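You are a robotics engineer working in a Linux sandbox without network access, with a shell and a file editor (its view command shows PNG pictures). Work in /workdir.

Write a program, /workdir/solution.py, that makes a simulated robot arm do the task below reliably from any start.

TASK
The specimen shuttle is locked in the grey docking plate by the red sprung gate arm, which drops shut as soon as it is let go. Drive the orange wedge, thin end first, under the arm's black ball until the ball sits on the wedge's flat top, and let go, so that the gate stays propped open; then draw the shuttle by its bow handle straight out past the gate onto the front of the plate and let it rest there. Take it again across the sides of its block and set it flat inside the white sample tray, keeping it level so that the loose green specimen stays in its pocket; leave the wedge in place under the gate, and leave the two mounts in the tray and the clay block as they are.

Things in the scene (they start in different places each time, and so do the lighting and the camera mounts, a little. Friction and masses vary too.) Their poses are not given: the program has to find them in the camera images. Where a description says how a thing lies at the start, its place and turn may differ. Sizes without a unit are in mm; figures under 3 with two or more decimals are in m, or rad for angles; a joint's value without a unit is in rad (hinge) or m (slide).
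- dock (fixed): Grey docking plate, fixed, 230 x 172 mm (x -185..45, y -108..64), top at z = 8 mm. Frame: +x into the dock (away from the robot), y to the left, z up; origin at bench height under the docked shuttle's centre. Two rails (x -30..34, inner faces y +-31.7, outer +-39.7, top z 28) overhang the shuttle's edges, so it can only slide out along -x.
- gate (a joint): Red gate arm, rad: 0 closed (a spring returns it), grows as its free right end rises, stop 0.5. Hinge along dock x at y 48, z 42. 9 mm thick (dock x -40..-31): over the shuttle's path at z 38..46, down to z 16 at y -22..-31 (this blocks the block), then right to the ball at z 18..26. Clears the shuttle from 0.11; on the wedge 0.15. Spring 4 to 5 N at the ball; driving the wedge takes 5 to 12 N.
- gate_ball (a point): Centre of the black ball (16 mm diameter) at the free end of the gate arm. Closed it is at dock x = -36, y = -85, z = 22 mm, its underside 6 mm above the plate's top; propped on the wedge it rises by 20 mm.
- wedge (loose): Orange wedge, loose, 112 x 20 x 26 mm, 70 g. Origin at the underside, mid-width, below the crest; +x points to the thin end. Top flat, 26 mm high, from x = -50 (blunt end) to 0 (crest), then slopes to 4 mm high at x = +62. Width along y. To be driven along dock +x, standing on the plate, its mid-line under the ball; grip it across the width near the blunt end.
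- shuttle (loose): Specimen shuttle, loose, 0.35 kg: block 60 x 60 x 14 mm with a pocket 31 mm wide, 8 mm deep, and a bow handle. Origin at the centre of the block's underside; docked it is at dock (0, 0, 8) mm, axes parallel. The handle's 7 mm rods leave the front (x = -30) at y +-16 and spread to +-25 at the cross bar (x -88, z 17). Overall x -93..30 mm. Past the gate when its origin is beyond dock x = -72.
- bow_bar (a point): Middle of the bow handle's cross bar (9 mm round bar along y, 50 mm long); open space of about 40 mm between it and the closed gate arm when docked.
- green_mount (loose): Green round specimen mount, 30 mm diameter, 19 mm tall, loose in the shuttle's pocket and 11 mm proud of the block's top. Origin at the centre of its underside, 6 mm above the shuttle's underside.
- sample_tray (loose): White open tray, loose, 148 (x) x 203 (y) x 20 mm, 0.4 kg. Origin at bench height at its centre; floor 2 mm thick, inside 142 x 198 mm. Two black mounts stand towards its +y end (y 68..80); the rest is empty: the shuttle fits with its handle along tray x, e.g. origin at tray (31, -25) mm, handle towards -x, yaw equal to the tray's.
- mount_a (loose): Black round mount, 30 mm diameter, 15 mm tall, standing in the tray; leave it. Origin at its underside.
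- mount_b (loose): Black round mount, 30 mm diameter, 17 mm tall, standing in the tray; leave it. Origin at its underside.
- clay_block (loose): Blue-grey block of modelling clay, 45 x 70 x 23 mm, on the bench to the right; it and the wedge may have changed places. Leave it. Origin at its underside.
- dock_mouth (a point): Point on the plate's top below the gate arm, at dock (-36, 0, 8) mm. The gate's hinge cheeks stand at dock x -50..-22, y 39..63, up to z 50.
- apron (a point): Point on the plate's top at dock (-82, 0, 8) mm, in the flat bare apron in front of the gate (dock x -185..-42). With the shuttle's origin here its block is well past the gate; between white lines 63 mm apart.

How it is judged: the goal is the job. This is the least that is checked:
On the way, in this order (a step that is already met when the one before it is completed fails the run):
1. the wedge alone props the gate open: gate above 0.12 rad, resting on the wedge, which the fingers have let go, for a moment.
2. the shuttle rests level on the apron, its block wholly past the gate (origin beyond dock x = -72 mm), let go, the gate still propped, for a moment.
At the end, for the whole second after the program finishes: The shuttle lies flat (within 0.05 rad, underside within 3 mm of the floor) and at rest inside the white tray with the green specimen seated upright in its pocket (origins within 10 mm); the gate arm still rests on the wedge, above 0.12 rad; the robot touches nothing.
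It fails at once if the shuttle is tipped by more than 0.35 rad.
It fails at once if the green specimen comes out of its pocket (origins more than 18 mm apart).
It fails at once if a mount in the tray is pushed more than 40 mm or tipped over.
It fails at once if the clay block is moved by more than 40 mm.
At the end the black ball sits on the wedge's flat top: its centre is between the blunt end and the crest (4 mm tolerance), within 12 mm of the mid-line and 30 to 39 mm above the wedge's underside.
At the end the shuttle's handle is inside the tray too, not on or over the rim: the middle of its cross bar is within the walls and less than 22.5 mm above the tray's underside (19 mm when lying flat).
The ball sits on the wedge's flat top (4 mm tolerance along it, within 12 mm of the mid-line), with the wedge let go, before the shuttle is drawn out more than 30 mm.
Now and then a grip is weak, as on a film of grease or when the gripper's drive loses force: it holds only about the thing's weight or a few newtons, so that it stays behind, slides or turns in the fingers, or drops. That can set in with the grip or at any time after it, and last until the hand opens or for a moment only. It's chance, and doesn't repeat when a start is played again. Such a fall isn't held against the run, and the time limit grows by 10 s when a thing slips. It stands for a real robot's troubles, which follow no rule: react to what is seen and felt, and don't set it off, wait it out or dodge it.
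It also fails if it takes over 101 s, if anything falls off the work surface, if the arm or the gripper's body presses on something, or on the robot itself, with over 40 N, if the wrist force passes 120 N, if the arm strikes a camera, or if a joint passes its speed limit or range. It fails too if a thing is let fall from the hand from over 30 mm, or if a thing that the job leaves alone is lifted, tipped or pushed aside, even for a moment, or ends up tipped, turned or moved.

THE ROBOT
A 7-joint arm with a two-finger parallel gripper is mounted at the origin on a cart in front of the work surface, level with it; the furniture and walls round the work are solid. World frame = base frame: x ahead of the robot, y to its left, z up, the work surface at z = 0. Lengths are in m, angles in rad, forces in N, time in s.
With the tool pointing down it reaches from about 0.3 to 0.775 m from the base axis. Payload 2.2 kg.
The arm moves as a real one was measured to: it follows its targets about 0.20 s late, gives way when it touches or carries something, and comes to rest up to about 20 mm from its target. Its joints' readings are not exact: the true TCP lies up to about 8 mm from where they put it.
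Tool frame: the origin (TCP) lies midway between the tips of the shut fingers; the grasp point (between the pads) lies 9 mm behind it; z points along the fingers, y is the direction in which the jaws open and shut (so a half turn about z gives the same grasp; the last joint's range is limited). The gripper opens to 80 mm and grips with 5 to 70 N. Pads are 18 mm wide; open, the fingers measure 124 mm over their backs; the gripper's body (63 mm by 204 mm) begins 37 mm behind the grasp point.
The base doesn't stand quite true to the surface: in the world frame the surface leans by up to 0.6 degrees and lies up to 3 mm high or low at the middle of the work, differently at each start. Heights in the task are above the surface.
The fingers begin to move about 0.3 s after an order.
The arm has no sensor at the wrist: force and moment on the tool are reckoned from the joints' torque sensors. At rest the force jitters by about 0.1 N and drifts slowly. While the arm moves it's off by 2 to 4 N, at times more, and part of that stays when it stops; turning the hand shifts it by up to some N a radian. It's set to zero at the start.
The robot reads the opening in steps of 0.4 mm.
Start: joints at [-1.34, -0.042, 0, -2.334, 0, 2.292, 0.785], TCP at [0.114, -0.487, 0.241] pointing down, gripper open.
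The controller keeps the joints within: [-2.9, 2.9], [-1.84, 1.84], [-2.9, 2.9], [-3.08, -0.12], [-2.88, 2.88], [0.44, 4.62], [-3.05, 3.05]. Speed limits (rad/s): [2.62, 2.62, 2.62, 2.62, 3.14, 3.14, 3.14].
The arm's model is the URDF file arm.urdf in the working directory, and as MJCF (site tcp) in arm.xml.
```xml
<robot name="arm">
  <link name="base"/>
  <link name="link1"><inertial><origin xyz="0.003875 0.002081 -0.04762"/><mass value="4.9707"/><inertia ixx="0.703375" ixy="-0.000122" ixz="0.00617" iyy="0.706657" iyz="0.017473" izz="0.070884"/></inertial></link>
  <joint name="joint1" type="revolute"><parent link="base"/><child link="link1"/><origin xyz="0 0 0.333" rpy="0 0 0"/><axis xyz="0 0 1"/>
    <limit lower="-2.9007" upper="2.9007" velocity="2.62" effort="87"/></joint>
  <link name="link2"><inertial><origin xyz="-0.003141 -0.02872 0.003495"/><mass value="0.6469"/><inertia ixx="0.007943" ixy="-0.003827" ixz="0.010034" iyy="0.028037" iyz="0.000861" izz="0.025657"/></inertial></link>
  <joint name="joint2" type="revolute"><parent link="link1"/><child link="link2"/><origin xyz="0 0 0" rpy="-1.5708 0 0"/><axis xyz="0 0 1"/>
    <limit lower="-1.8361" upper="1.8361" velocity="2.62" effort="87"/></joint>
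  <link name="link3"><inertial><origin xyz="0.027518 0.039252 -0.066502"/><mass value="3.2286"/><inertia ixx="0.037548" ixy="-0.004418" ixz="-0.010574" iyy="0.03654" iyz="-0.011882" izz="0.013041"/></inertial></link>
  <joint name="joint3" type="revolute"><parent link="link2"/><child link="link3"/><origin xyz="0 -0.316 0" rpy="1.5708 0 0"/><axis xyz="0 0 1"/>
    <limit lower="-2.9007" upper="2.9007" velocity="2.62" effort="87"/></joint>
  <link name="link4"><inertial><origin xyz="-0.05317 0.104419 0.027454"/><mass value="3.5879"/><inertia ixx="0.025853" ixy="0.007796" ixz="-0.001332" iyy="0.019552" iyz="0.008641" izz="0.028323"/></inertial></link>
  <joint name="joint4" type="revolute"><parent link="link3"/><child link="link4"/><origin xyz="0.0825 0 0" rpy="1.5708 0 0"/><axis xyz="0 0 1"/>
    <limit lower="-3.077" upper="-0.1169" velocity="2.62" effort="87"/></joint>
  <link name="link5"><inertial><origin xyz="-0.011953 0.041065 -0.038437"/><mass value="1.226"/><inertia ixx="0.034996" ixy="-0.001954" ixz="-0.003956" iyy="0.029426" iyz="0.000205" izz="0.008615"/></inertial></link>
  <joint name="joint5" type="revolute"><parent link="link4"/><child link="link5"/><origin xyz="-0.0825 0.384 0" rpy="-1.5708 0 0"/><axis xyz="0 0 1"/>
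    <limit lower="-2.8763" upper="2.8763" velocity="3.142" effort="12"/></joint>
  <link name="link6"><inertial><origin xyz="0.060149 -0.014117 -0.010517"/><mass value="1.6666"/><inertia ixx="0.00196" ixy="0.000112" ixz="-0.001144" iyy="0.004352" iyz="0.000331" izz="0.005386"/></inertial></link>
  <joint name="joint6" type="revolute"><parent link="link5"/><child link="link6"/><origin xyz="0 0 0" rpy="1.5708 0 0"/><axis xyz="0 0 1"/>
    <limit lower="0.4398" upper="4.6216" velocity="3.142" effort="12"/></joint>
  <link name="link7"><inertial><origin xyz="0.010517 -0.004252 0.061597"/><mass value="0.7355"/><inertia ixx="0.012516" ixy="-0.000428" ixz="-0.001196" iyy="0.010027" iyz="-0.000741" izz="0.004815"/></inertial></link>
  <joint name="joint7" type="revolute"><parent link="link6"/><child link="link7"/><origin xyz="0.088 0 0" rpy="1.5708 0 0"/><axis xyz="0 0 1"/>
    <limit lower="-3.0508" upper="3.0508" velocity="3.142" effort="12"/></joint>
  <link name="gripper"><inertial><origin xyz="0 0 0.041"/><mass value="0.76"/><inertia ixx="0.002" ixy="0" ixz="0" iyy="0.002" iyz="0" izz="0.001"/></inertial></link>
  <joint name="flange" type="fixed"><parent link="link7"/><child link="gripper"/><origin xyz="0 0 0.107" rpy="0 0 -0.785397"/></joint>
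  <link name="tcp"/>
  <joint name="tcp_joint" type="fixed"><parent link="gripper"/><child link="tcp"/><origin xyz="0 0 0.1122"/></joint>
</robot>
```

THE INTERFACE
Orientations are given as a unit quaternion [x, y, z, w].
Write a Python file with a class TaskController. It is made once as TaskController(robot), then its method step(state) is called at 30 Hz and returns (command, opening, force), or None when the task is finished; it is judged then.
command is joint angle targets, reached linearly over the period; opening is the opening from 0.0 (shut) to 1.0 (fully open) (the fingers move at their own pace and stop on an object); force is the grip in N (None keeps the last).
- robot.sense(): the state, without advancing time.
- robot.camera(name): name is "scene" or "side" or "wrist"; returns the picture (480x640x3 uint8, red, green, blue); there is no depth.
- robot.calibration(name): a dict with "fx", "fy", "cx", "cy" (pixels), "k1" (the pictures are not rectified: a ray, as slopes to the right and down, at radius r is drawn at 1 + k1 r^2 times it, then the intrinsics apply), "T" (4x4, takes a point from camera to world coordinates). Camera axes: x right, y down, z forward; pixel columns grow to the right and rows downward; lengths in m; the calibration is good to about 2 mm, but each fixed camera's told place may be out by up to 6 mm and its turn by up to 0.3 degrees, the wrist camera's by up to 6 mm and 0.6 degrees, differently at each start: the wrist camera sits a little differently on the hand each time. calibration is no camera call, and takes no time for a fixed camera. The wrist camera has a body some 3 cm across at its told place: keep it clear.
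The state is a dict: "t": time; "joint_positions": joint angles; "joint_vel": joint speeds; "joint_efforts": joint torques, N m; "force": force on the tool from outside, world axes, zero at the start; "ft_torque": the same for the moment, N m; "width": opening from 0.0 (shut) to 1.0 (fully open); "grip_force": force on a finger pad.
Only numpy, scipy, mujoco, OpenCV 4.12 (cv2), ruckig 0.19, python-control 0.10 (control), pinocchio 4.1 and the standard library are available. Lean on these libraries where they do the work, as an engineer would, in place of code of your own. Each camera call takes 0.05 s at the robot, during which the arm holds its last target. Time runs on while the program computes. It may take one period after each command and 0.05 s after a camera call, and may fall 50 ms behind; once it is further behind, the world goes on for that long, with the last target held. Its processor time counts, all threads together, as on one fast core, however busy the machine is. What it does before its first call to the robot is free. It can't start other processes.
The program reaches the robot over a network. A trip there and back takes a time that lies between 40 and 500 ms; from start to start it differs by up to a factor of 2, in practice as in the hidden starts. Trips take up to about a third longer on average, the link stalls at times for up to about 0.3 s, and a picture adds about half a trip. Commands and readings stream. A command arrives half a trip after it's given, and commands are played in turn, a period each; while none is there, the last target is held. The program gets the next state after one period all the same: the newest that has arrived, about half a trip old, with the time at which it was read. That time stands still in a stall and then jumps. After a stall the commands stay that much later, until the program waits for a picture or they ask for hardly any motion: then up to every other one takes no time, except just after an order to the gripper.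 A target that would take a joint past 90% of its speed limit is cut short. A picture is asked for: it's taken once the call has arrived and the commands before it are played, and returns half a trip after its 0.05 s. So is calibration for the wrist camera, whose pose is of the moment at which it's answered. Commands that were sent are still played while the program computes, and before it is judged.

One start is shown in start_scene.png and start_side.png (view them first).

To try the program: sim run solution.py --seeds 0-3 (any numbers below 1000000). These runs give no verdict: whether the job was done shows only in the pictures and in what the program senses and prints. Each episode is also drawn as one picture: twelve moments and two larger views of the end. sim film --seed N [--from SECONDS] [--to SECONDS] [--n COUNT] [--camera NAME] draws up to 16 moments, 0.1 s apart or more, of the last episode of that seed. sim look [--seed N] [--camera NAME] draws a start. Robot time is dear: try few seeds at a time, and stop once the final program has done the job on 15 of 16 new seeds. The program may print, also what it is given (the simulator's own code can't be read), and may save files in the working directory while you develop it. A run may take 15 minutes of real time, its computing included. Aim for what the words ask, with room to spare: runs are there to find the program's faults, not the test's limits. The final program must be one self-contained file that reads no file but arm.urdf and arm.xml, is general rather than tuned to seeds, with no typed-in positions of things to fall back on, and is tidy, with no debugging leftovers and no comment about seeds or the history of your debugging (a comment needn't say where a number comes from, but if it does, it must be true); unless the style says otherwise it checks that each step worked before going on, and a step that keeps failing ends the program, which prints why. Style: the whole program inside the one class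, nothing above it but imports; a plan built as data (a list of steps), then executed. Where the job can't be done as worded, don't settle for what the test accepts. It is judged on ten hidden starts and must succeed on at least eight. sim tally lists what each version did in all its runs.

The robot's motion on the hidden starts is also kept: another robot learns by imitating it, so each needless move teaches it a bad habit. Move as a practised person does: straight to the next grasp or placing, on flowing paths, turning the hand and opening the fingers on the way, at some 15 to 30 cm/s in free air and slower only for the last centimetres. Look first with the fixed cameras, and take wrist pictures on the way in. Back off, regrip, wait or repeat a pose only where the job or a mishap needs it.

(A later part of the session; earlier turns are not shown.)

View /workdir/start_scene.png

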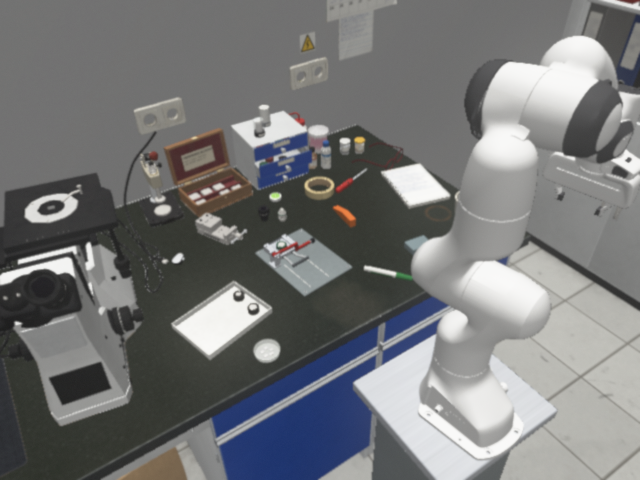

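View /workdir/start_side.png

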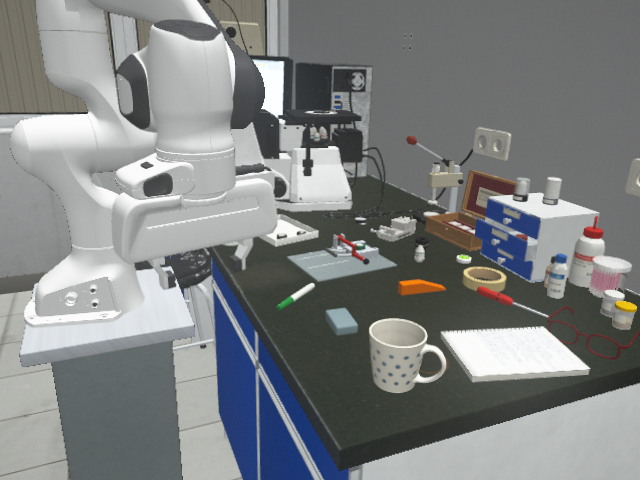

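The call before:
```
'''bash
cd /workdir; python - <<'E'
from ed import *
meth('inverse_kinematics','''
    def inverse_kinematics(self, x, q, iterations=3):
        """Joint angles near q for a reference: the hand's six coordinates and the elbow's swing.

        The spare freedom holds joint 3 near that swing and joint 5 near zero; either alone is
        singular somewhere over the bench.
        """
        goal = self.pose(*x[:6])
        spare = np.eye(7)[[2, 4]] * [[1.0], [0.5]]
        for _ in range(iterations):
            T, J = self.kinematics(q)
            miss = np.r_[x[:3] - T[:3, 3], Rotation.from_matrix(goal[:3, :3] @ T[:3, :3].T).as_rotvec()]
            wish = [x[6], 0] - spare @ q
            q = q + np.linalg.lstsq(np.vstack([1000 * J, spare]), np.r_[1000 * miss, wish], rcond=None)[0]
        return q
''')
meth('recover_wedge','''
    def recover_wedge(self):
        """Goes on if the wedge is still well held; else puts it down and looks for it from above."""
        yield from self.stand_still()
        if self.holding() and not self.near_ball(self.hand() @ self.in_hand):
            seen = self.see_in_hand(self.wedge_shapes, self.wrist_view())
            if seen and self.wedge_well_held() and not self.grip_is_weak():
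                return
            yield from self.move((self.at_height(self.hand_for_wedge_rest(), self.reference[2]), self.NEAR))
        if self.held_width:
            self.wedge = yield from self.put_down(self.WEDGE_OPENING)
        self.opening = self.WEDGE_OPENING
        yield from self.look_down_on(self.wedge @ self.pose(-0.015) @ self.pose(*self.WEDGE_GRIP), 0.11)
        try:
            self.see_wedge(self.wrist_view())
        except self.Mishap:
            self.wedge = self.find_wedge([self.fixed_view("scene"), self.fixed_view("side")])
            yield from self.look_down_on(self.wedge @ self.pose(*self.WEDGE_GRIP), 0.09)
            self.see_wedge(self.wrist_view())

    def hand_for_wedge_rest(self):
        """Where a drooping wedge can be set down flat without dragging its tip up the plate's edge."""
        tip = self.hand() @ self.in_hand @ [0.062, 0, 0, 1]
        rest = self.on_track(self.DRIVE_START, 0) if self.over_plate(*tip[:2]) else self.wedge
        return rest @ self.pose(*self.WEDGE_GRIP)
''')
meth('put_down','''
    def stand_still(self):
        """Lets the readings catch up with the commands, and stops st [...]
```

```text
[-0.1283  0.6606 -0.5111 -2.0899  0.2887  2.516   2.9181] [0.99 0.72 0.45 0.54 0.63 0.54 1.83] 2.19
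[-0.271   0.6116 -0.372  -2.1144  0.094   2.5691  2.9196] [0.9  0.69 0.36 0.54 0.45 0.57 1.89] 2.11
[-0.3844  0.5856 -0.2652 -2.1284 -0.053   2.5962  2.927 ] [0.81 0.66 0.27 0.54 0.33 0.57 1.86] 2.09
[-0.6346  0.5854 -0.0365 -2.069  -0.1556  2.4843 -2.8405] [0.39 0.36 0.09 0.3  0.36 0.33 1.8 ] 3.15
[-0.6261  0.5821 -0.0425 -2.0783 -0.1793  2.5002 -2.9163] [0.39 0.36 0.09 0.3  0.39 0.33 1.77] 3.21
[-0.7886  0.5818  0.1163 -2.0848 -0.3684  2.5006 -2.9183] [0.33 0.33 0.09 0.27 0.48 0.3  1.74] 3.3
[-0.0369  0.5229 -0.5525 -2.3694  0.2842  2.6576  2.9244] [1.08 0.66 0.51 0.39 0.84 0.6  1.92] 2.19
[-0.1456  0.4868 -0.4581 -2.3909  0.1231  2.7055  2.9102] [1.05 0.63 0.45 0.42 0.66 0.63 1.98] 2.1
[-0.2618  0.46   -0.361  -2.404  -0.0341  2.7337  2.9305] [0.99 0.63 0.39 0.42 0.45 0.66 2.07] 2.04
[-0.6287  0.4427 -0.0441 -2.3504 -0.1953  2.621  -2.7975] [0.42 0.3  0.09 0.27 0.45 0.36 1.83] 3.15
[-0.6193  0.4404 -0.0517 -2.358  -0.2261  2.6355 -2.8662] [0.42 0.3  0.09 0.24 0.45 0.33 1.8 ] 3.21
[-0.6546  0.4365 -0.0201 -2.3677 -0.3086  2.6534 -2.9348] [0.39 0.27 0.09 0.24 0.51 0.33 1.8 ] 3.3
[ 0.3726 -0.0573  0.05    0.1257  0.0017  0.009   0.    ] [-0.1571  0.1704  0.0076 -2.7769  0.0351  2.9432  0.4757] [ 7.0402  0.3869  2.339   2.4335 23.5968  0.9139 18.5786]
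[ 0.3704 -0.0485  0.05   -0.1399 -0.1676 -0.013   0.    ] [-0.0296  0.1871 -0.0697 -2.8806  0.0777  3.2344  0.7515] [1.5045 0.3341 1.1309 0.7788 4.6283 0.7221 5.3071]
[ 0.5269 -0.0829  0.05    0.0451 -0.1779 -0.0044  0.    ] [-0.1978  0.4259  0.0443 -2.3837  0.0843  2.9839  0.4995] [0.266  0.2017 0.1566 0.4325 0.5178 0.5358 1.9855]
[ 0.4241 -0.1417  0.05    0.1171 -0.2932  0.0049  0.    ] [-0.8707  0.3534  0.3981 -2.6908 -0.3421  3.2615  0.5012] [ 4.4941  0.3998  2.4832  1.6565 11.8856  1.434  10.0321]
[ 0.4241 -0.1417  0.05    0.1181 -0.0932  0.0047  0.    ] [-0.3711  0.2837  0.0585 -2.6086  0.1612  2.9723  0.1937] [2.2537 0.253  1.6244 0.3028 3.1242 0.7222 2.2077]
[ 0.4083 -0.0447  0.05   -0.1324 -0.266  -0.014   0.    ] [ 0.237   0.3212 -0.0841 -2.5606  1.7261  3.2053 -0.654 ] [0.9675 0.1332 0.5401 0.2325 1.3772 0.4813 0.86  ]
[ 0.4083 -0.0447  0.05   -0.1352 -0.066  -0.0135  0.    ] [-0.0905  0.2248 -0.0249 -2.7148 -0.0686  3.0049  0.8741] [ 5.0245  2.3574  6.9807  5.8499 39.4739  1.2983 33.8693]
[ 0.3783 -0.1391  0.05   -0.0904 -0.3273  0.0032  0.    ] [-0.596   0.2904  0.0979 -2.8414 -0.3556  3.4481  0.7251] [3.7565 0.3155 2.229  1.412  9.1731 1.5532 9.0258]
[ 0.3783 -0.1391  0.05   -0.0898 -0.1273  0.0031  0.    ] [-0.4693  0.2195  0.133  -2.7675  0.1666  3.1072  0.3676] [1.1098 0.1443 0.6714 0.1685 2.2609 0.7327 1.6267]
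[ 0.5207 -0.147   0.05   -0.1184 -0.1927  0.0171  0.    ] [-0.3394  0.4396  0.068  -2.364   0.1247  2.989   0.5   ] [0.2889 0.0337 0.4607 0.1279 0.9064 0.4614 2.4832]
[ 0.5016 -0.124   0.05   -0.0803 -0.1495  0.0169  0.    ] [-0.2915  0.3979  0.0527 -2.4211  0.1159  2.9621  0.5075] [0.1771 0.0615 0.146  0.0448 0.5542 0.3445 2.0486]
[ 0.452  -0.0342  0.05   -0.1302 -0.1397 -0.0173  0.    ] [-0.0244  0.2956 -0.0573 -2.6234 -0.0931  3.0567  0.9309] [0.6569 0.5423 0.3563 1.0669 0.6765 0.7517 2.0444]
[ 0.46   -0.1682  0.05   -0.0775 -0.128  -0.011   0.    ] [-0.3812  0.3529  0.0337 -2.4999  0.0749  2.9783  0.4401] [0.2034 0.1339 0.1444 0.3101 0.4942 0.4453 1.9926]
[ 0.4587 -0.0581  0.05    0.0181 -0.2779 -0.0035  0.    ] [-0.2818  0.3348  0.113  -2.6637 -0.1055  3.2706  0.6942] [2.4075 0.2097 1.5993 0.7947 7.1037 0.9125 6.5507]
[ 0.5016 -0.1369  0.05    0.0989 -0.3475 -0.0054  0.    ] [-0.6785  0.454   0.3302 -2.5015 -0.1634  3.2452  0.4505] [ 4.4154  0.5403  3.2156  1.4392 17.4386  1.8877 15.2711]
[ 0.5016 -0.1369  0.05    0.0979 -0.1475 -0.0051  0.    ] [-0.3202  0.4037  0.0573 -2.4064  0.1324  2.9474  0.2907] [1.1446 0.1642 0.9087 0.231  1.5569 0.6693 1.0821]
[ 0.4897 -0.0479  0.05   -0.0759 -0.3147  0.0068  0.    ] [-0.1497  0.3815  0.0381 -2.5899 -0.0364  3.2853  0.7805] [2.3402 0.2287 1.7222 0.9315 8.7856 1.2977 8.6908]
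[ 0.4321 -0.2074  0.05    0.0678 -0.3281 -0.0042  0.    ] [-1.0456  0.4176  0.4609 -2.6055 -0.274   3.242   0.3516] [1.8696 0.1725 1.4592 0.5687 2.7909 0.8745 3.9563]
[ 0.4321 -0.2074  0.05    0.0669 -0.1281 -0.004   0.    ] [-0.5171  0.3366  0.0784 -2.5226  0.1942  2.9688  0.0847] [2.0775 0.2833 1.5738 0.2922 2.7486 0.6943 1.9312]
[ 0.4925 -0.0369  0.05   -0.1118 -0.3316 -0.0172  0.    ] [ 0.0328  0.39   -0.0749 -2.5899  0.0887  3.3088  0.7785] [1.5724 0.4463 1.322  0.8975 5.958  1.2591 6.5189]
[ 0.4626 -0.1806  0.05    0.0924 -0.2278  0.0195  0.    ] [-0.5872  0.3756  0.2355 -2.4993  0.3969  3.0536 -0.0775] [1.0338 0.2276 0.9791 0.4268 0.6924 0.6017 2.3181]
[ 0.447  -0.0573  0.05    0.0309 -0.1862  0.0165  0.    ] [-0.2866  0.2991  0.1582 -2.6541  0.1128  3.1304  0.5009] [0.3332 0.064  0.3592 0.2076 1.6263 0.4777 2.7003]
[ 0.3915 -0.1863  0.05   -0.7422 -0.2     0.      0.    ] [-0.1675  0.2818 -0.2461 -2.7126 -0.0201  3.1749  1.1499] [1.5576 0.5398 0.8886 0.5895 1.5737 0.6344 1.0171]
[ 0.4158 -0.2152  0.05    2.0165 -0.2     0.      0.    ] [-0.5331  0.3611  0.0317 -2.3692  0.1913  2.5586 -1.9026] [0.5593 0.502  0.0717 0.4493 0.422  0.489  1.9664]
[ 0.5271 -0.0512  0.05   -0.0228 -0.1051  0.019   0.    ] [-0.1202  0.4213  0.0236 -2.3524  0.0659  2.8764  0.6453] [0.3471 0.0824 0.1356 0.1324 0.4784 0.3405 2.0315]
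[ 0.4462 -0.0472  0.05    0.0605 -0.2765  0.0107  0.    ] [-0.3479  0.321   0.1669 -2.7002 -0.1928  3.2846  0.7216] [ 5.8229  0.3451  3.9538  2.0601 18.1766  2.0771 15.891 ]
[ 0.4462 -0.0472  0.05    0.0626 -0.0765  0.0103  0.    ] [-0.1296  0.2858  0.0286 -2.6006  0.0811  2.9594  0.5407] [0.9051 0.1102 0.6793 0.2364 1.4693 0.7158 1.066 ]
[ 0.3818 -0.1248  0.05   -0.0208 -0.0441  0.0034  0.    ] [-0.3307  0.2099  0.0212 -2.7283  0.0703  2.9791  0.4269] [1.9132 0.1651 1.3733 0.2615 2.9122 0.7246 2.0725]
[ 0.5018 -0.0406  0.05    0.025  -0.3399  0.0085  0.    ] [-0.2396  0.4069  0.1136 -2.5619 -0.1206  3.3017  0.7385] [ 6.891   0.6606  3.9193  2.8834 21.5689  2.7189 19.1076]
[ 0.3904 -0.0748  0.05   -0.066  -0.3023  0.0145  0.    ] [-0.343   0.2683  0.0628 -2.8607 -0.2224  3.4276  0.7871] [1.347  0.4451 1.1088 0.9089 3.6018 0.7573 3.4763]
[ 0.3904 -0.0748  0.05   -0.0631 -0.1024  0.0139  0.    ] [-0.2537  0.2074  0.0806 -2.7733  0.1412  3.0795  0.5316] [0.9517 0.1343 0.6074 0.1989 1.979  0.744  1.4494]
[ 0.3838 -0.0808  0.05   -0.0516 -0.3061  0.007   0.    ] [ 0.1879  0.2813 -0.1841 -2.5771  2.0381  3.1006 -1.1781] [1.1046 0.3426 0.7065 0.6841 2.2271 0.6599 1.0902]
[ 0.3838 -0.0808  0.05   -0.0502 -0.1062  0.0067  0.    ] [-0.2748  0.1999  0.0817 -2.792   0.1238  3.0949  0.5164] [ 4.895   1.0888  4.1228  3.9212 37.6607  0.9182 30.3946]
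[ 0.4019 -0.1176  0.05   -0.1428 -0.3092  0.0153  0.    ] [ 0.0302  0.3128 -0.1097 -2.5295  1.8839  3.1137 -1.023 ] [0.9432 0.2229 0.5824 0.4751 1.8557 0.5999 1.1359]
[ 0.4019 -0.1176  0.05   -0.1397 -0.1092  0.0147  0.    ] [-0.3442  0.2401  0.073  -2.7117  0.1398  3.0565  0.5114] [ 5.0158  1.0014  4.3424  3.8523 38.8213  1.1282 31.798 ]
[ 0.4592 -0.2176  0.05    0.0639 -0.1708  0.0058  0.    ] [-0.547   0.3857  0.1141 -2.4438  0.264   2.968   0.0197] [0.4109 0.3472 0.3662 0.7549 0.7219 0.6651 2.3208]
[ 0.42   -0.0768  0.05    0.1203 -0.2646 -0.0104  0.    ] [-0.4833  0.2936  0.1962 -2.7547 -0.2752  3.2947  0.6414] [1.4102 0.3164 1.3235 0.7562 3.5886 0.8844 4.5768]
[ 0.42   -0.0768  0.05    0.1183 -0.0646 -0.0101  0.    ] [-0.1911  0.2506  0.013  -2.6641  0.0371  2.9793  0.4524] [1.3027 0.1368 0.9634 0.2304 1.9203 0.6977 1.3613]
[ 0.3987 -0.0704  0.05   -0.124  -0.2435 -0.0041  0.    ] [-0.2105  0.2491  0.0204 -2.8235 -0.0409  3.316   0.7596] [ 3.6089  0.3946  2.2583  1.2981 14.7303  1.2945 13.2505]
[ 0.3708 -0.1554  0.05    0.1472 -0.2838  0.0132  0.    ] [-1.1051  0.3144  0.4675 -2.7919 -0.5651  3.2823  0.5334] [1.8201 0.2048 1.3986 0.394  2.324  0.7443 3.4432]
[ 0.3708 -0.1554  0.05    0.1499 -0.0838  0.0127  0.    ] [-0.4561  0.2123  0.086  -2.7346  0.2637  3.0079  0.002 ] [5.6851 0.4416 4.2464 0.6348 6.8673 1.0273 4.9321]
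[ 0.4846 -0.0239  0.05    0.0224 -0.1042  0.0135  0.    ] [-0.0721  0.3454  0.0252 -2.5008  0.0642  2.9487  0.6511] [0.3246 0.075  0.1431 0.1848 0.4917 0.3483 2.0381]
[ 0.4532 -0.1274  0.05   -0.064  -0.2927  0.0078  0.    ] [-0.5571  0.3573  0.2085 -2.6389 -0.1787  3.2682  0.6571] [2.0868 0.4166 1.4341 0.9819 6.0448 1.1191 6.1527]
[ 0.4532 -0.1274  0.05   -0.0624 -0.0927  0.0075  0.    ] [-0.3024  0.3218  0.032  -2.5389  0.0864  2.949   0.4909] [0.9363 0.1142 0.7241 0.2345 1.4234 0.7042 1.0321]
[ 0.5051 -0.0844  0.05   -0.0394 -0.2061  0.0025  0.    ] [-0.2249  0.3925  0.0616 -2.4715  0.0767  3.0672  0.5782] [0.526  0.1932 0.2822 0.4482 0.8503 0.566  2.2364]
[ 0.5103 -0.0411  0.05   -0.1355 -0.3004  0.0055  0.    ] [-0.0393  0.4056 -0.0341 -2.5209  0.0103  3.2265  0.8411] [0.5399 0.5714 0.5611 1.1485 1.2621 0.845  2.2836]
[ 0.3888 -0.1188  0.05    0.0947 -0.2957 -0.017   0.    ] [-0.6321  0.2857  0.1681 -2.8122 -0.4321  3.3741  0.6509] [1.6333 0.4903 1.4243 1.0509 2.7585 0.9909 3.9388]
[ 0.3888 -0.1188  0.05    0.0913 -0.0958 -0.0163  0.    ] [-0.338   0.2203  0.0525 -2.7437  0.1044  3.0583  0.304 ] [1.6624 0.1755 1.1611 0.2142 2.5698 0.6481 1.7983]
[ 0.4937 -0.0558  0.05   -0.0305 -0.2765 -0.0089  0.    ] [-0.1651  0.3793  0.0446 -2.5579 -0.0088  3.2129  0.7   ] [0.6243 0.3983 0.8242 0.7617 0.9605 0.7425 2.4667]
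[ 0.5255 -0.0405  0.05    0.1382 -0.199   0.0006  0.    ] [-0.147   0.4164  0.0742 -2.4155  0.1182  3.0243  0.449 ] [0.6952 0.1308 0.6295 0.2665 1.246  0.3692 2.4002]
[ 0.5195 -0.1321  0.05    0.0821 -0.2248 -0.0127  0.    ] [-0.3566  0.4336  0.1125 -2.3965  0.1586  3.0428  0.2891] [0.3214 0.3535 0.4211 0.7846 0.7082 0.7046 2.2518]
[ 0.3722 -0.1332  0.05    0.0787 -0.1965 -0.007   0.    ] [-0.7858  0.2394  0.3351 -2.818  -0.2262  3.2185  0.4682] [1.453  0.1999 1.3059 0.5865 3.1577 0.6694 4.214 ]
[ 0.3722 -0.1332  0.05    0.0773  0.0035 -0.0069  0.    ] [-0.339   0.2003 -0.0068 -2.7229 -0.0295  2.9228  0.3913] [2.2294 0.164  1.6349 0.2451 2.8602 0.6416 2.0016]
[ 0.4942 -0.0539  0.05   -0.0721 -0.3119 -0.012   0.    ] [-0.1053  0.3872 -0.0025 -2.5733  0.002   3.2727  0.75  ] [1.9487 0.2709 1.3724 0.8728 6.2264 1.2111 6.7305]
[ 0.4948 -0.0463  0.05   -0.0552 -0.223   0.0038  0.    ] [-0.1291  0.3705  0.0352 -2.5311  0.0251  3.124   0.7173] [0.513  0.1987 0.5323 0.5041 1.0404 0.6379 2.4499]
[ 0.4123 -0.0475  0.05   -0.0688 -0.1817  0.0027  0.    ] [-0.176   0.2454  0.0525 -2.7646 -0.0066  3.1909  0.7344] [1.018  0.292  0.6638 0.6208 1.9924 0.5364 2.9166]
[ 0.394  -0.1956  0.05   -0.1271 -0.2164 -0.0134  0.    ] [-0.7394  0.2946  0.2361 -2.7021 -0.0368  3.1944  0.4308] [1.2361 0.2923 1.0134 0.6528 1.4102 0.6741 2.9007]
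[ 0.4457 -0.1767  0.05   -0.045  -0.0943 -0.0084  0.    ] [-0.401   0.3361  0.0262 -2.5128  0.0705  2.9402  0.3856] [1.1246 0.1354 0.8941 0.2261 1.4862 0.6715 1.052 ]
[ 0.4678 -0.0872  0.05    0.0487 -0.1288  0.0031  0.    ] [-0.2298  0.3304  0.0513 -2.5434  0.1103  2.9972  0.446 ] [0.9599 0.1312 0.7147 0.2305 1.5865 0.7004 1.1481]
[ 0.4751 -0.0825  0.05    0.0259 -0.3212  0.0068  0.    ] [-0.4358  0.3796  0.1856 -2.6148 -0.2037  3.2972  0.6908] [ 7.4429  0.3009  5.3152  5.6629 35.175   2.9592 30.9812]
[ 0.4751 -0.0825  0.05    0.0272 -0.1212  0.0065  0.    ] [-0.2097  0.3406  0.0421 -2.5188  0.0975  2.9759  0.4917] [0.8407 0.1166 0.6411 0.2316 1.3741 0.7043 1.0014]
[ 0.4898 -0.0863  0.05   -0.0212 -0.3158  0.0065  0.    ] [-0.3827  0.3947  0.1583 -2.5699 -0.1191  3.2679  0.6802] [0.9317 0.4467 1.0621 0.9619 1.8198 0.9345 3.1993]
[ 0.4269 -0.037   0.05    0.0755 -0.2816  0.0175  0.    ] [-0.3364  0.2984  0.1489 -2.7587 -0.2683  3.327   0.778 ] [ 3.4252  0.5049  2.0877  1.3048 12.9182  1.156  11.2937]
[ 0.4269 -0.037   0.05    0.079  -0.0816  0.0169  0.    ] [-0.1231  0.2535  0.0463 -2.6656  0.1232  2.9957  0.5059] [1.1758 0.1307 0.8545 0.2461 2.0216 0.7279 1.4857]
[ 0.4871 -0.1148  0.05   -0.0107 -0.2944  0.0103  0.    ] [-0.5124  0.3987  0.2345 -2.549  -0.0627  3.2172  0.5493] [1.0605 0.0959 0.9456 0.2843 1.851  0.518  2.5627]
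[ 0.4422 -0.0446  0.05    0.0305 -0.1526 -0.0125  0.    ] [-0.1216  0.2829  0.0224 -2.6601  0.0261  3.0959  0.6293] [0.66   0.1995 0.442  0.4317 1.2234 0.5041 2.6358]
[ 0.4061 -0.1293  0.05    0.1056 -0.1875 -0.009   0.    ] [-0.6148  0.2702  0.284  -2.7264  0.0807  3.1591  0.2528] [0.8182 0.5568 0.8373 1.1328 0.8697 0.8712 2.4499]
[ 0.4386 -0.0526  0.05   -0.1456 -0.1704 -0.0041  0.    ] [-0.0886  0.2812 -0.0308 -2.6776 -0.023   3.1289  0.8368] [0.5962 0.3465 0.5018 0.6731 1.0316 0.6079 2.51  ]
[ 0.4847 -0.0376  0.05    0.1327 -0.1494 -0.0151  0.    ] [-0.1041  0.3474  0.0293 -2.5256  0.0527  3.0221  0.5246] [0.3089 0.3964 0.1794 0.7682 0.5419 0.6182 2.0215]
[ 0.4316 -0.1852  0.05    0.0787 -0.1364 -0.0147  0.    ] [-0.4789  0.3213  0.0837 -2.5627  0.1771  3.0087  0.1325] [0.4158 0.0244 0.5901 0.1471 1.1209 0.2896 2.5965]
[ 0.4444 -0.0738  0.05    0.0198 -0.1054 -0.0032  0.    ] [-0.1876  0.289   0.027  -2.6133  0.0607  3.0062  0.5439] [0.3764 0.3403 0.1519 0.7077 0.4972 0.6404 2.0283]
[ 0.4951 -0.1657  0.05    0.0197 -0.1885 -0.012   0.    ] [-0.4017  0.4082  0.0841 -2.4237  0.1471  3.0106  0.2952] [0.2523 0.5737 0.3153 1.161  0.6177 0.8672 2.1553]
[ 0.3898 -0.0504  0.05   -0.0726 -0.2882  0.0109  0.    ] [ 0.2975  0.292  -0.1934 -2.5746  1.9878  3.1289 -1.0097] [0.9138 0.1353 0.5968 0.2283 1.6057 0.4056 0.8225]
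[ 0.3898 -0.0504  0.05   -0.0704 -0.0882  0.0105  0.    ] [-0.1615  0.1989  0.043  -2.7812  0.0851  3.0672  0.6511] [ 7.1314  1.5174  4.1137  6.0683 40.5918  1.608  34.052 ]
[ 0.4896 -0.126   0.05   -0.0522 -0.1664  0.0138  0.    ] [-0.3206  0.3801  0.0744 -2.4665  0.1405  3.0046  0.4451] [0.3483 0.3083 0.386  0.6649 0.6339 0.6683 2.2147]
[ 0.5171 -0.162   0.05    0.0943 -0.3276  0.0165  0.    ] [-0.7057  0.4805  0.3711 -2.4163  0.1134  3.1521  0.1773] [1.176  0.1618 0.9065 0.4128 3.298  0.755  3.4571]
[ 0.3958 -0.1493  0.05   -0.1464 -0.1175 -0.0104  0.    ] [-0.3943  0.2471  0.0395 -2.7063  0.0648  3.0702  0.5115] [0.1302 0.4982 0.2625 1.0176 0.5693 0.7923 2.082 ]
[ 0.4263 -0.1338  0.05   -0.0604 -0.1059 -0.0054  0.    ] [-0.3337  0.2832  0.035  -2.6247  0.0779  3.0115  0.4688] [0.2443 0.1614 0.1524 0.351  0.5313 0.439  2.0354]
[ 0.4296 -0.1777  0.05   -0.0272 -0.2402  0.0198  0.    ] [-0.7942  0.345   0.3627 -2.6271  0.074   3.1615  0.2723] [1.8233 0.1582 1.0993 0.4441 4.8585 0.593  4.6179]
[ 0.4296 -0.1777  0.05   -0.0233 -0.0403  0.0193  0.    ] [-0.4159  0.3149  0.025  -2.5211  0.0908  2.8655  0.329 ] [1.3225 0.1305 1.1028 0.2039 1.4148 0.6049 0.9826]
[ 0.4801 -0.0682  0.05   -0.1274 -0.2551 -0.0069  0.    ] [-0.1272  0.3577 -0.012  -2.5857  0.0008  3.1986  0.7749] [0.3933 0.4926 0.5063 1.0327 1.1018 0.8515 2.3144]
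[ 0.4451 -0.0216  0.05   -0.1452 -0.2573 -0.0066  0.    ] [ 0.0964  0.3069 -0.104  -2.7057  0.1003  3.2653  0.8316] [1.7233 0.338  0.9897 0.7714 4.0518 0.8733 4.6214]
[ 0.4937 -0.2169  0.05    0.0192 -0.3022  0.0107  0.    ] [-0.7446  0.4626  0.3245 -2.4075  0.2467  3.1115  0.0478] [0.9079 0.1003 1.0921 0.3626 1.1891 0.6759 2.752 ]
[ 0.4431 -0.2109  0.05    0.0929 -0.1231  0.0101  0.    ] [-0.514   0.3558  0.0762 -2.4766  0.2133  2.9275  0.0417] [0.3266 0.1925 0.3393 0.4035 0.7224 0.3284 2.3276]
[ 0.4766 -0.0665  0.05   -0.052  -0.1359 -0.02    0.    ] [-0.1262  0.3389 -0.0139 -2.5348 -0.0271  3.0107  0.7264] [0.3281 0.1472 0.2701 0.3363 0.6803 0.4732 2.2112]
[ 0.4102 -0.178   0.05    0.0378 -0.2258 -0.0125  0.    ] [-0.7914  0.3143  0.3319 -2.679  -0.0046  3.1797  0.2687] [0.9729 0.463  0.7572 0.9475 2.315  0.665  2.4524]
[ 0.4102 -0.178   0.05    0.0354 -0.0258 -0.0122  0.    ] [-0.4096  0.2849  0.0001 -2.5779  0.0002  2.8913  0.3405] [1.3524 0.1217 1.102  0.2001 1.3453 0.5983 0.9196]
[ 0.4358 -0.0411  0.05    0.108  -0.2166 -0.0049  0.    ] [-0.2856  0.2875  0.1583 -2.7109 -0.0454  3.2065  0.5852] [0.9933 0.2856 0.8117 0.588  3.6952 0.5861 4.0584]
[ 0.3837 -0.1302  0.05   -0.0626 -0.218   0.0141  0.    ] [-0.7125  0.2556  0.2753 -2.7988 -0.26    3.2453  0.6553] [0.814  0.2936 0.6006 0.7368 1.6686 0.457  1.497 ]
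[ 0.3837 -0.1302  0.05   -0.0598 -0.018   0.0138  0.    ] [-0.3397  0.216   0.0171 -2.7009  0.0684  2.9302  0.4553] [1.9405 0.1571 1.4277 0.2685 2.8481 0.7186 2.0445]
[ 0.483  -0.1109  0.05   -0.018  -0.1859 -0.0195  0.    ] [-0.2663  0.3647  0.0427 -2.5157  0.0559  3.0658  0.522 ] [0.2417 0.0853 0.4145 0.2911 0.8166 0.4086 2.3567]
[ 0.483  -0.0838  0.05    0.0803 -0.3301 -0.0158  0.    ] [-0.4176  0.3917  0.1734 -2.5949 -0.19    3.3005  0.6326] [ 5.9074  0.6056  3.8226  2.2966 16.4927  2.3975 14.6793]
[ 0.4603 -0.1954  0.05    0.0426 -0.3068  0.0129  0.    ] [-0.9053  0.4261  0.432  -2.5412 -0.0339  3.1856  0.2448] [2.795  0.4065 1.7707 0.8971 7.7788 1.0007 6.8236]
[ 0.4603 -0.1954  0.05    0.0452 -0.1068  0.0124  0.    ] [-0.4531  0.3716  0.0545 -2.4416  0.1584  2.9008  0.1842] [1.6177 0.2167 1.2701 0.2575 1.9787 0.6432 1.3614]
[ 0.3818 -0.0833  0.05    0.0898 -0.1896 -0.0062  0.    ] [-0.5291  0.2231  0.2296 -2.8336 -0.1962  3.2299  0.5837] [1.1471 0.2304 1.1769 0.6428 2.2724 0.6369 3.5283]
[ 0.3818 -0.0833  0.05    0.0885  0.0104 -0.0061  0.    ] [-0.2099  0.1932 -0.0074 -2.7321 -0.0339  2.9171  0.5128] [1.5654 0.1163 1.1971 0.2174 2.0493 0.6667 1.4299]
[ 0.3743 -0.1879  0.05   -0.0236 -0.2    -0.      0.    ] [-0.9021  0.2716  0.3751 -2.7515 -0.0324  3.1787  0.2934] [2.5754 0.5475 1.6494 0.6136 7.6876 0.6438 5.7249]
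[ 0.4397 -0.0996  0.05    0.1032 -0.0772 -0.009   0.    ] [-0.2401  0.2893  0.0204 -2.5953  0.0567  2.9603  0.4064] [1.284  0.1402 0.9836 0.2299 1.7945 0.6858 1.2748]
[ 0.3863 -0.3114  0.05   -2.7242 -0.2     0.     -0.4   ] [-0.2145  0.4328 -0.402  -2.3243 -0.0082  2.6188  2.9252] [0.9816 0.5836 0.3778 0.3714 0.4218 0.5667 1.9837]
[ 0.3766 -0.1095  0.05   -0.0948 -0.3314  0.0167  0.    ] [-0.485   0.2803  0.0711 -2.8786 -0.3039  3.4826  0.7608] [38.4583  4.8601 28.0642 10.1382 51.6032 13.7143 38.9708]
[ 0.3766 -0.1095  0.05   -0.0915 -0.1315  0.0159  0.    ] [-0.4572  0.2057  0.1868 -2.8023  0.1657  3.1307  0.4337] [0.8417 0.1548 0.7278 0.156  2.1121 0.7703 1.5402]
[ 0.4767 -0.0748  0.05    0.0217 -0.1324  0.013   0.    ] [-0.2048  0.3414  0.0547 -2.5235  0.1183  2.9915  0.4926] [ 7.0195  0.9294  4.0499  7.1904 40.9171  2.481  36.0054]
[ 0.3881 -0.1156  0.05    0.0206 -0.2203  0.0045  0.    ] [-0.676   0.2562  0.2738 -2.7996 -0.2695  3.2485  0.6176] [1.3537 0.3    1.2867 0.6777 2.544  0.7388 3.7464]
[ 0.3881 -0.1156  0.05    0.0215 -0.0203  0.0044  0.    ] [-0.2969  0.2155  0.0104 -2.7044  0.0403  2.9377  0.4377] [1.8912 0.1571 1.4215 0.2526 2.7228 0.7037 1.9383]
[ 0.3835 -0.3286  0.05   -2.5707 -0.2     0.     -0.1   ] [-0.5169  0.4113 -0.1547 -2.3117 -0.2646  2.6368  2.9323] [0.758  0.5519 0.1945 0.3791 0.5091 0.5968 2.0452]
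[ 0.4233 -0.0831  0.05    0.0272 -0.1845 -0.0018  0.    ] [-0.3686  0.2713  0.1625 -2.714   0.0486  3.1615  0.4938] [0.9689 0.178  1.0402 0.4259 2.1736 0.5645 3.4102]
[ 0.4931 -0.216   0.05   -0.0791 -0.1324 -0.006   0.    ] [-0.4484  0.4354  0.0366 -2.3371  0.0938  2.8981  0.359 ] [0.5563 0.0453 0.4729 0.1247 0.3187 0.387  1.9913]
[ 0.4334 -0.0483  0.05   -0.0129 -0.3185  0.0141  0.    ] [-0.2579  0.3161  0.0757 -2.7562 -0.188   3.3869  0.7961] [ 5.1771  0.5727  3.69    2.0808 17.2779  2.2101 15.4809]
[ 0.4334 -0.0483  0.05   -0.0101 -0.1185  0.0135  0.    ] [-0.1589  0.2673  0.0563 -2.6648  0.105   3.0478  0.5852] [0.66   0.1152 0.4578 0.2132 1.347  0.7207 1.005 ]
[ 0.453  -0.0713  0.05   -0.0695 -0.2961  0.0139  0.    ] [-0.3132  0.3356  0.1036 -2.6818 -0.1425  3.3082  0.7766] [ 3.4444  0.5761  2.0273  1.4055 12.112   1.405  11.2475]
[ 0.491  -0.1629  0.05    0.0804 -0.3456 -0.0148  0.    ] [-0.7414  0.4509  0.3365 -2.5086 -0.1698  3.2454  0.4204] [1.4994 0.0819 1.2678 0.3632 1.5732 0.6979 3.0118]
[ 0.491  -0.1629  0.05    0.0774 -0.1456 -0.0141  0.    ] [-0.3701  0.3991  0.0533 -2.4156  0.1216  2.9525  0.2688] [1.1804 0.1686 0.9365 0.2267 1.567  0.6585 1.0798]
[ 0.4474 -0.1986  0.05    0.02   -0.326  -0.0143  0.    ] [-0.8882  0.412   0.3607 -2.5836 -0.2381  3.2552  0.4327] [1.6595 0.1163 1.3165 0.2454 2.0137 0.5512 3.1056]
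[ 0.4474 -0.1986  0.05    0.0171 -0.126  -0.0137  0.    ] [-0.4663  0.3527  0.0536 -2.496   0.1266  2.967   0.2287] [1.4388 0.1969 1.1264 0.2377 1.9678 0.6631 1.3582]
[ 0.3836 -0.1857  0.05   -0.0016 -0.2606  0.0133  0.    ] [-1.0418  0.3186  0.4382 -2.7401 -0.3253  3.2386  0.4755] [1.8479 0.4958 1.3896 1.0552 1.3072 0.9057 2.8717]
[ 0.3836 -0.1857  0.05    0.001  -0.0606  0.0129  0.    ] [-0.4849  0.2497  0.0433 -2.655   0.1432  2.9518  0.2008] [3.0654 0.2914 2.181  0.3774 4.0966 0.782  2.9308]
[ 0.3727 -0.187   0.05    0.0119 -0.1975 -0.0167  0.    ] [-0.865   0.2658  0.3379 -2.7583 -0.0582  3.1867  0.2875] [1.2155 0.4272 0.8193 0.8734 2.7852 0.5871 2.7265]
[ 0.3727 -0.187   0.05    0.0086  0.0024 -0.0164  0.    ] [-0.4548  0.2359 -0.0128 -2.6588 -0.053   2.8997  0.361 ] [1.627  0.1262 1.2979 0.2014 1.6965 0.5921 1.1711]
[ 0.4534 -0.0388  0.05    0.0609 -0.2983  0.0187  0.    ] [-0.3307  0.3364  0.1608 -2.6884 -0.2239  3.31    0.7616] [1.0414 0.311  1.1049 0.8066 1.6039 0.8416 2.7802]
[ 0.4534 -0.0388  0.05    0.0646 -0.0984  0.0179  0.    ] [-0.1247  0.2964  0.0462 -2.592   0.1164  2.9817  0.5248] [0.9211 0.1179 0.6745 0.2404 1.6127 0.7195 1.1851]
[ 0.6496 -0.3696  0.05    2.4492 -0.2     0.      0.    ] [-0.5292  1.1744  0.0066 -0.857   0.0277  1.8341 -2.1996] [0.5192 0.9268 0.045  1.4932 0.2322 0.7671 1.6938]
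[ 0.4236 -0.0967  0.05    0.1307 -0.3346  0.0018  0.    ] [-0.0286  0.3151 -0.0291 -2.513   1.7831  3.0685 -1.1722] [1.0469 0.72   0.5696 1.3641 2.2871 0.8649 1.148 ]
[ 0.4236 -0.0967  0.05    0.1311 -0.1346  0.0017  0.    ] [-0.3234  0.2668  0.1161 -2.6716  0.2055  3.0611  0.237 ] [ 7.1432  0.1903  4.3447  2.6672 18.348   1.5019 15.2658]
[ 0.4094 -0.048   0.05   -0.0968 -0.23   -0.0147  0.    ] [-0.0658  0.2541 -0.033  -2.7959  0.0469  3.28    0.7399] [ 5.1152  0.1724  3.8406  1.6382 23.075   1.7434 19.8897]
[('carry wedge', 1.0, np.float64(0.003)), ('carry wedge', 0.89, np.float64(-0.016)), ('carry wedge', 0.89, np.float64(-0.016))]
[('carry wedge', 0.86, np.float64(-0.001)), ('carry wedge', 1.0, np.float64(-0.059)), ('carry wedge', 1.0, np.float64(-0.062)), ('carry wedge', 0.89, np.float64(-0.012)), ('carry wedge', 0.89, np.float64(-0.012))]
data/r1799221346.648.pkl [ 32.2887 -24.7476   2.7211  -3.2549   4.9587   0.037 ] [1.0, 0.93, 0.92, 0.93] True
data/r1799221347.563.pkl [ 30.7748 -24.3261   2.4015  -2.8513   2.2726   6.8588] [1.0, 0.88, 0.87, 0.87] True
data/r1799221349.899.pkl [  -31.2531   -25.0968     2.1216 -3135.3427     5.3703     3.572 ] [0.99, 0.79, 0.8, 0.8] True
data/r1799221490.425.pkl [    1.2378   -54.8012     1.8742 -1574.2382     5.3033     2.0722] [0.99, 0.94, 0.93, 0.93] True
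data/r1799221496.798.pkl [   1.3809  -16.2159    3.8282 1558.7064   17.3459    3.1245] [0.99, 0.45, 0.49, 0.49] False
data/r1799221502.147.pkl [ 31.1584 -29.2679   2.9024  -9.9077  -0.9261   8.0842] [1.0, 0.93, 0.93, 0.93] True
data/r1799221505.402.pkl [ 29.4798 -24.1237   1.9578  -5.0186   4.6615   6.0519] [1.0, 0.62, 0.62, 0.62] True
data/r1799221514.795.pkl [ -32.3413  -24.3564    1.31   3140.4208   11.4128    6.6628] [0.99, 0.92, 0.92, 0.92] True
  carry wedge [ 669.6948  -62.4103    6.7384 -109.9688  -13.3405   -3.9784] [0. 0. 0.] 0.95 0.19
  carry shuttle [ 620.6235  202.9828    6.3342 2788.2118    3.3776   -0.1644] [0. 0. 0.] 1.0
  carry wedge [677.9588  25.7122   4.1999 -89.4432 -17.2517  -5.813 ] [24.3  2.2  0.7] 0.98 0.19
  carry shuttle [576.445  253.6624   5.0777 -52.2805  -4.0845   0.9174] [0. 0. 0.] 1.0
  carry wedge [658.4344 -30.4888   2.0899 118.9622  -7.5369  -6.6607] [0. 0. 0.] 0.87 0.18
  carry shuttle [595.8342 270.2412   4.9992 292.049   -1.0814   0.486 ] [0. 0. 0.] 0.99
  carry wedge [668.8521 -18.3892   7.2808 -92.2396 -12.9993  -4.8524] [0.  0.  0.1] 0.96 0.17
  carry shuttle [ 530.884   242.2477    5.1952 2940.0993    1.9064   -0.6783] [0.2 2.7 3.3] 1.0
  carry wedge [629.5035  14.4563   1.7645  26.7009 -14.32    -3.5951] [0. 0. 0.] 0.9 0.21
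  carry wedge [612.7429  43.5581   2.917  -45.6969 -12.1288  -3.8404] [0.  0.  0.1] 0.89 0.21
  carry wedge [648.7318 -26.6374   5.7851 -24.3657  -7.9451  -8.1946] [0. 0. 0.] 0.98 0.18
  carry shuttle [534.9775 288.0493   4.8084 771.5271  -0.5879  -4.1629] [0. 0. 0.] 0.99
  carry wedge [629.5494  14.2073   1.894   25.4475 -16.0185  -3.7283] [0. 0. 0.] 0.89 0.18
  !! carry shuttle the tray is not seen from the wrist [0.98, 0.47]
  carry wedge [637.9704  48.5233   4.5053 -42.8416  -3.538   -1.0692] [0. 0. 0.] 0.99 0.21
  carry wedge [638.6402  44.4907   6.0616 -55.0144 -14.4911  -3.4508] [0. 0. 0.] 0.91 0.21
  carry shuttle [528.2567 296.504    1.8361 612.8029  -2.144    0.5336] [0. 0. 0.] 1.0
  carry wedge [571.8988  53.032    1.5757  74.0665  -0.1916   0.6913] [12.8  1.1  0.2] 0.83 0.18
  carry shuttle [492.1124 264.8478   4.7915 136.1407  -0.6327   0.4838] [0. 0. 0.] 0.99
  carry wedge [ 695.1015 -127.9437    2.1216 -101.3231  -16.1852   -7.4248] [0. 0. 0.] 0.87 0.18
  !! carry shuttle the tray is not seen from the wrist [0.98, 0.27]
  !! leave shuttle the tray is not seen from the wrist [0.34]
```

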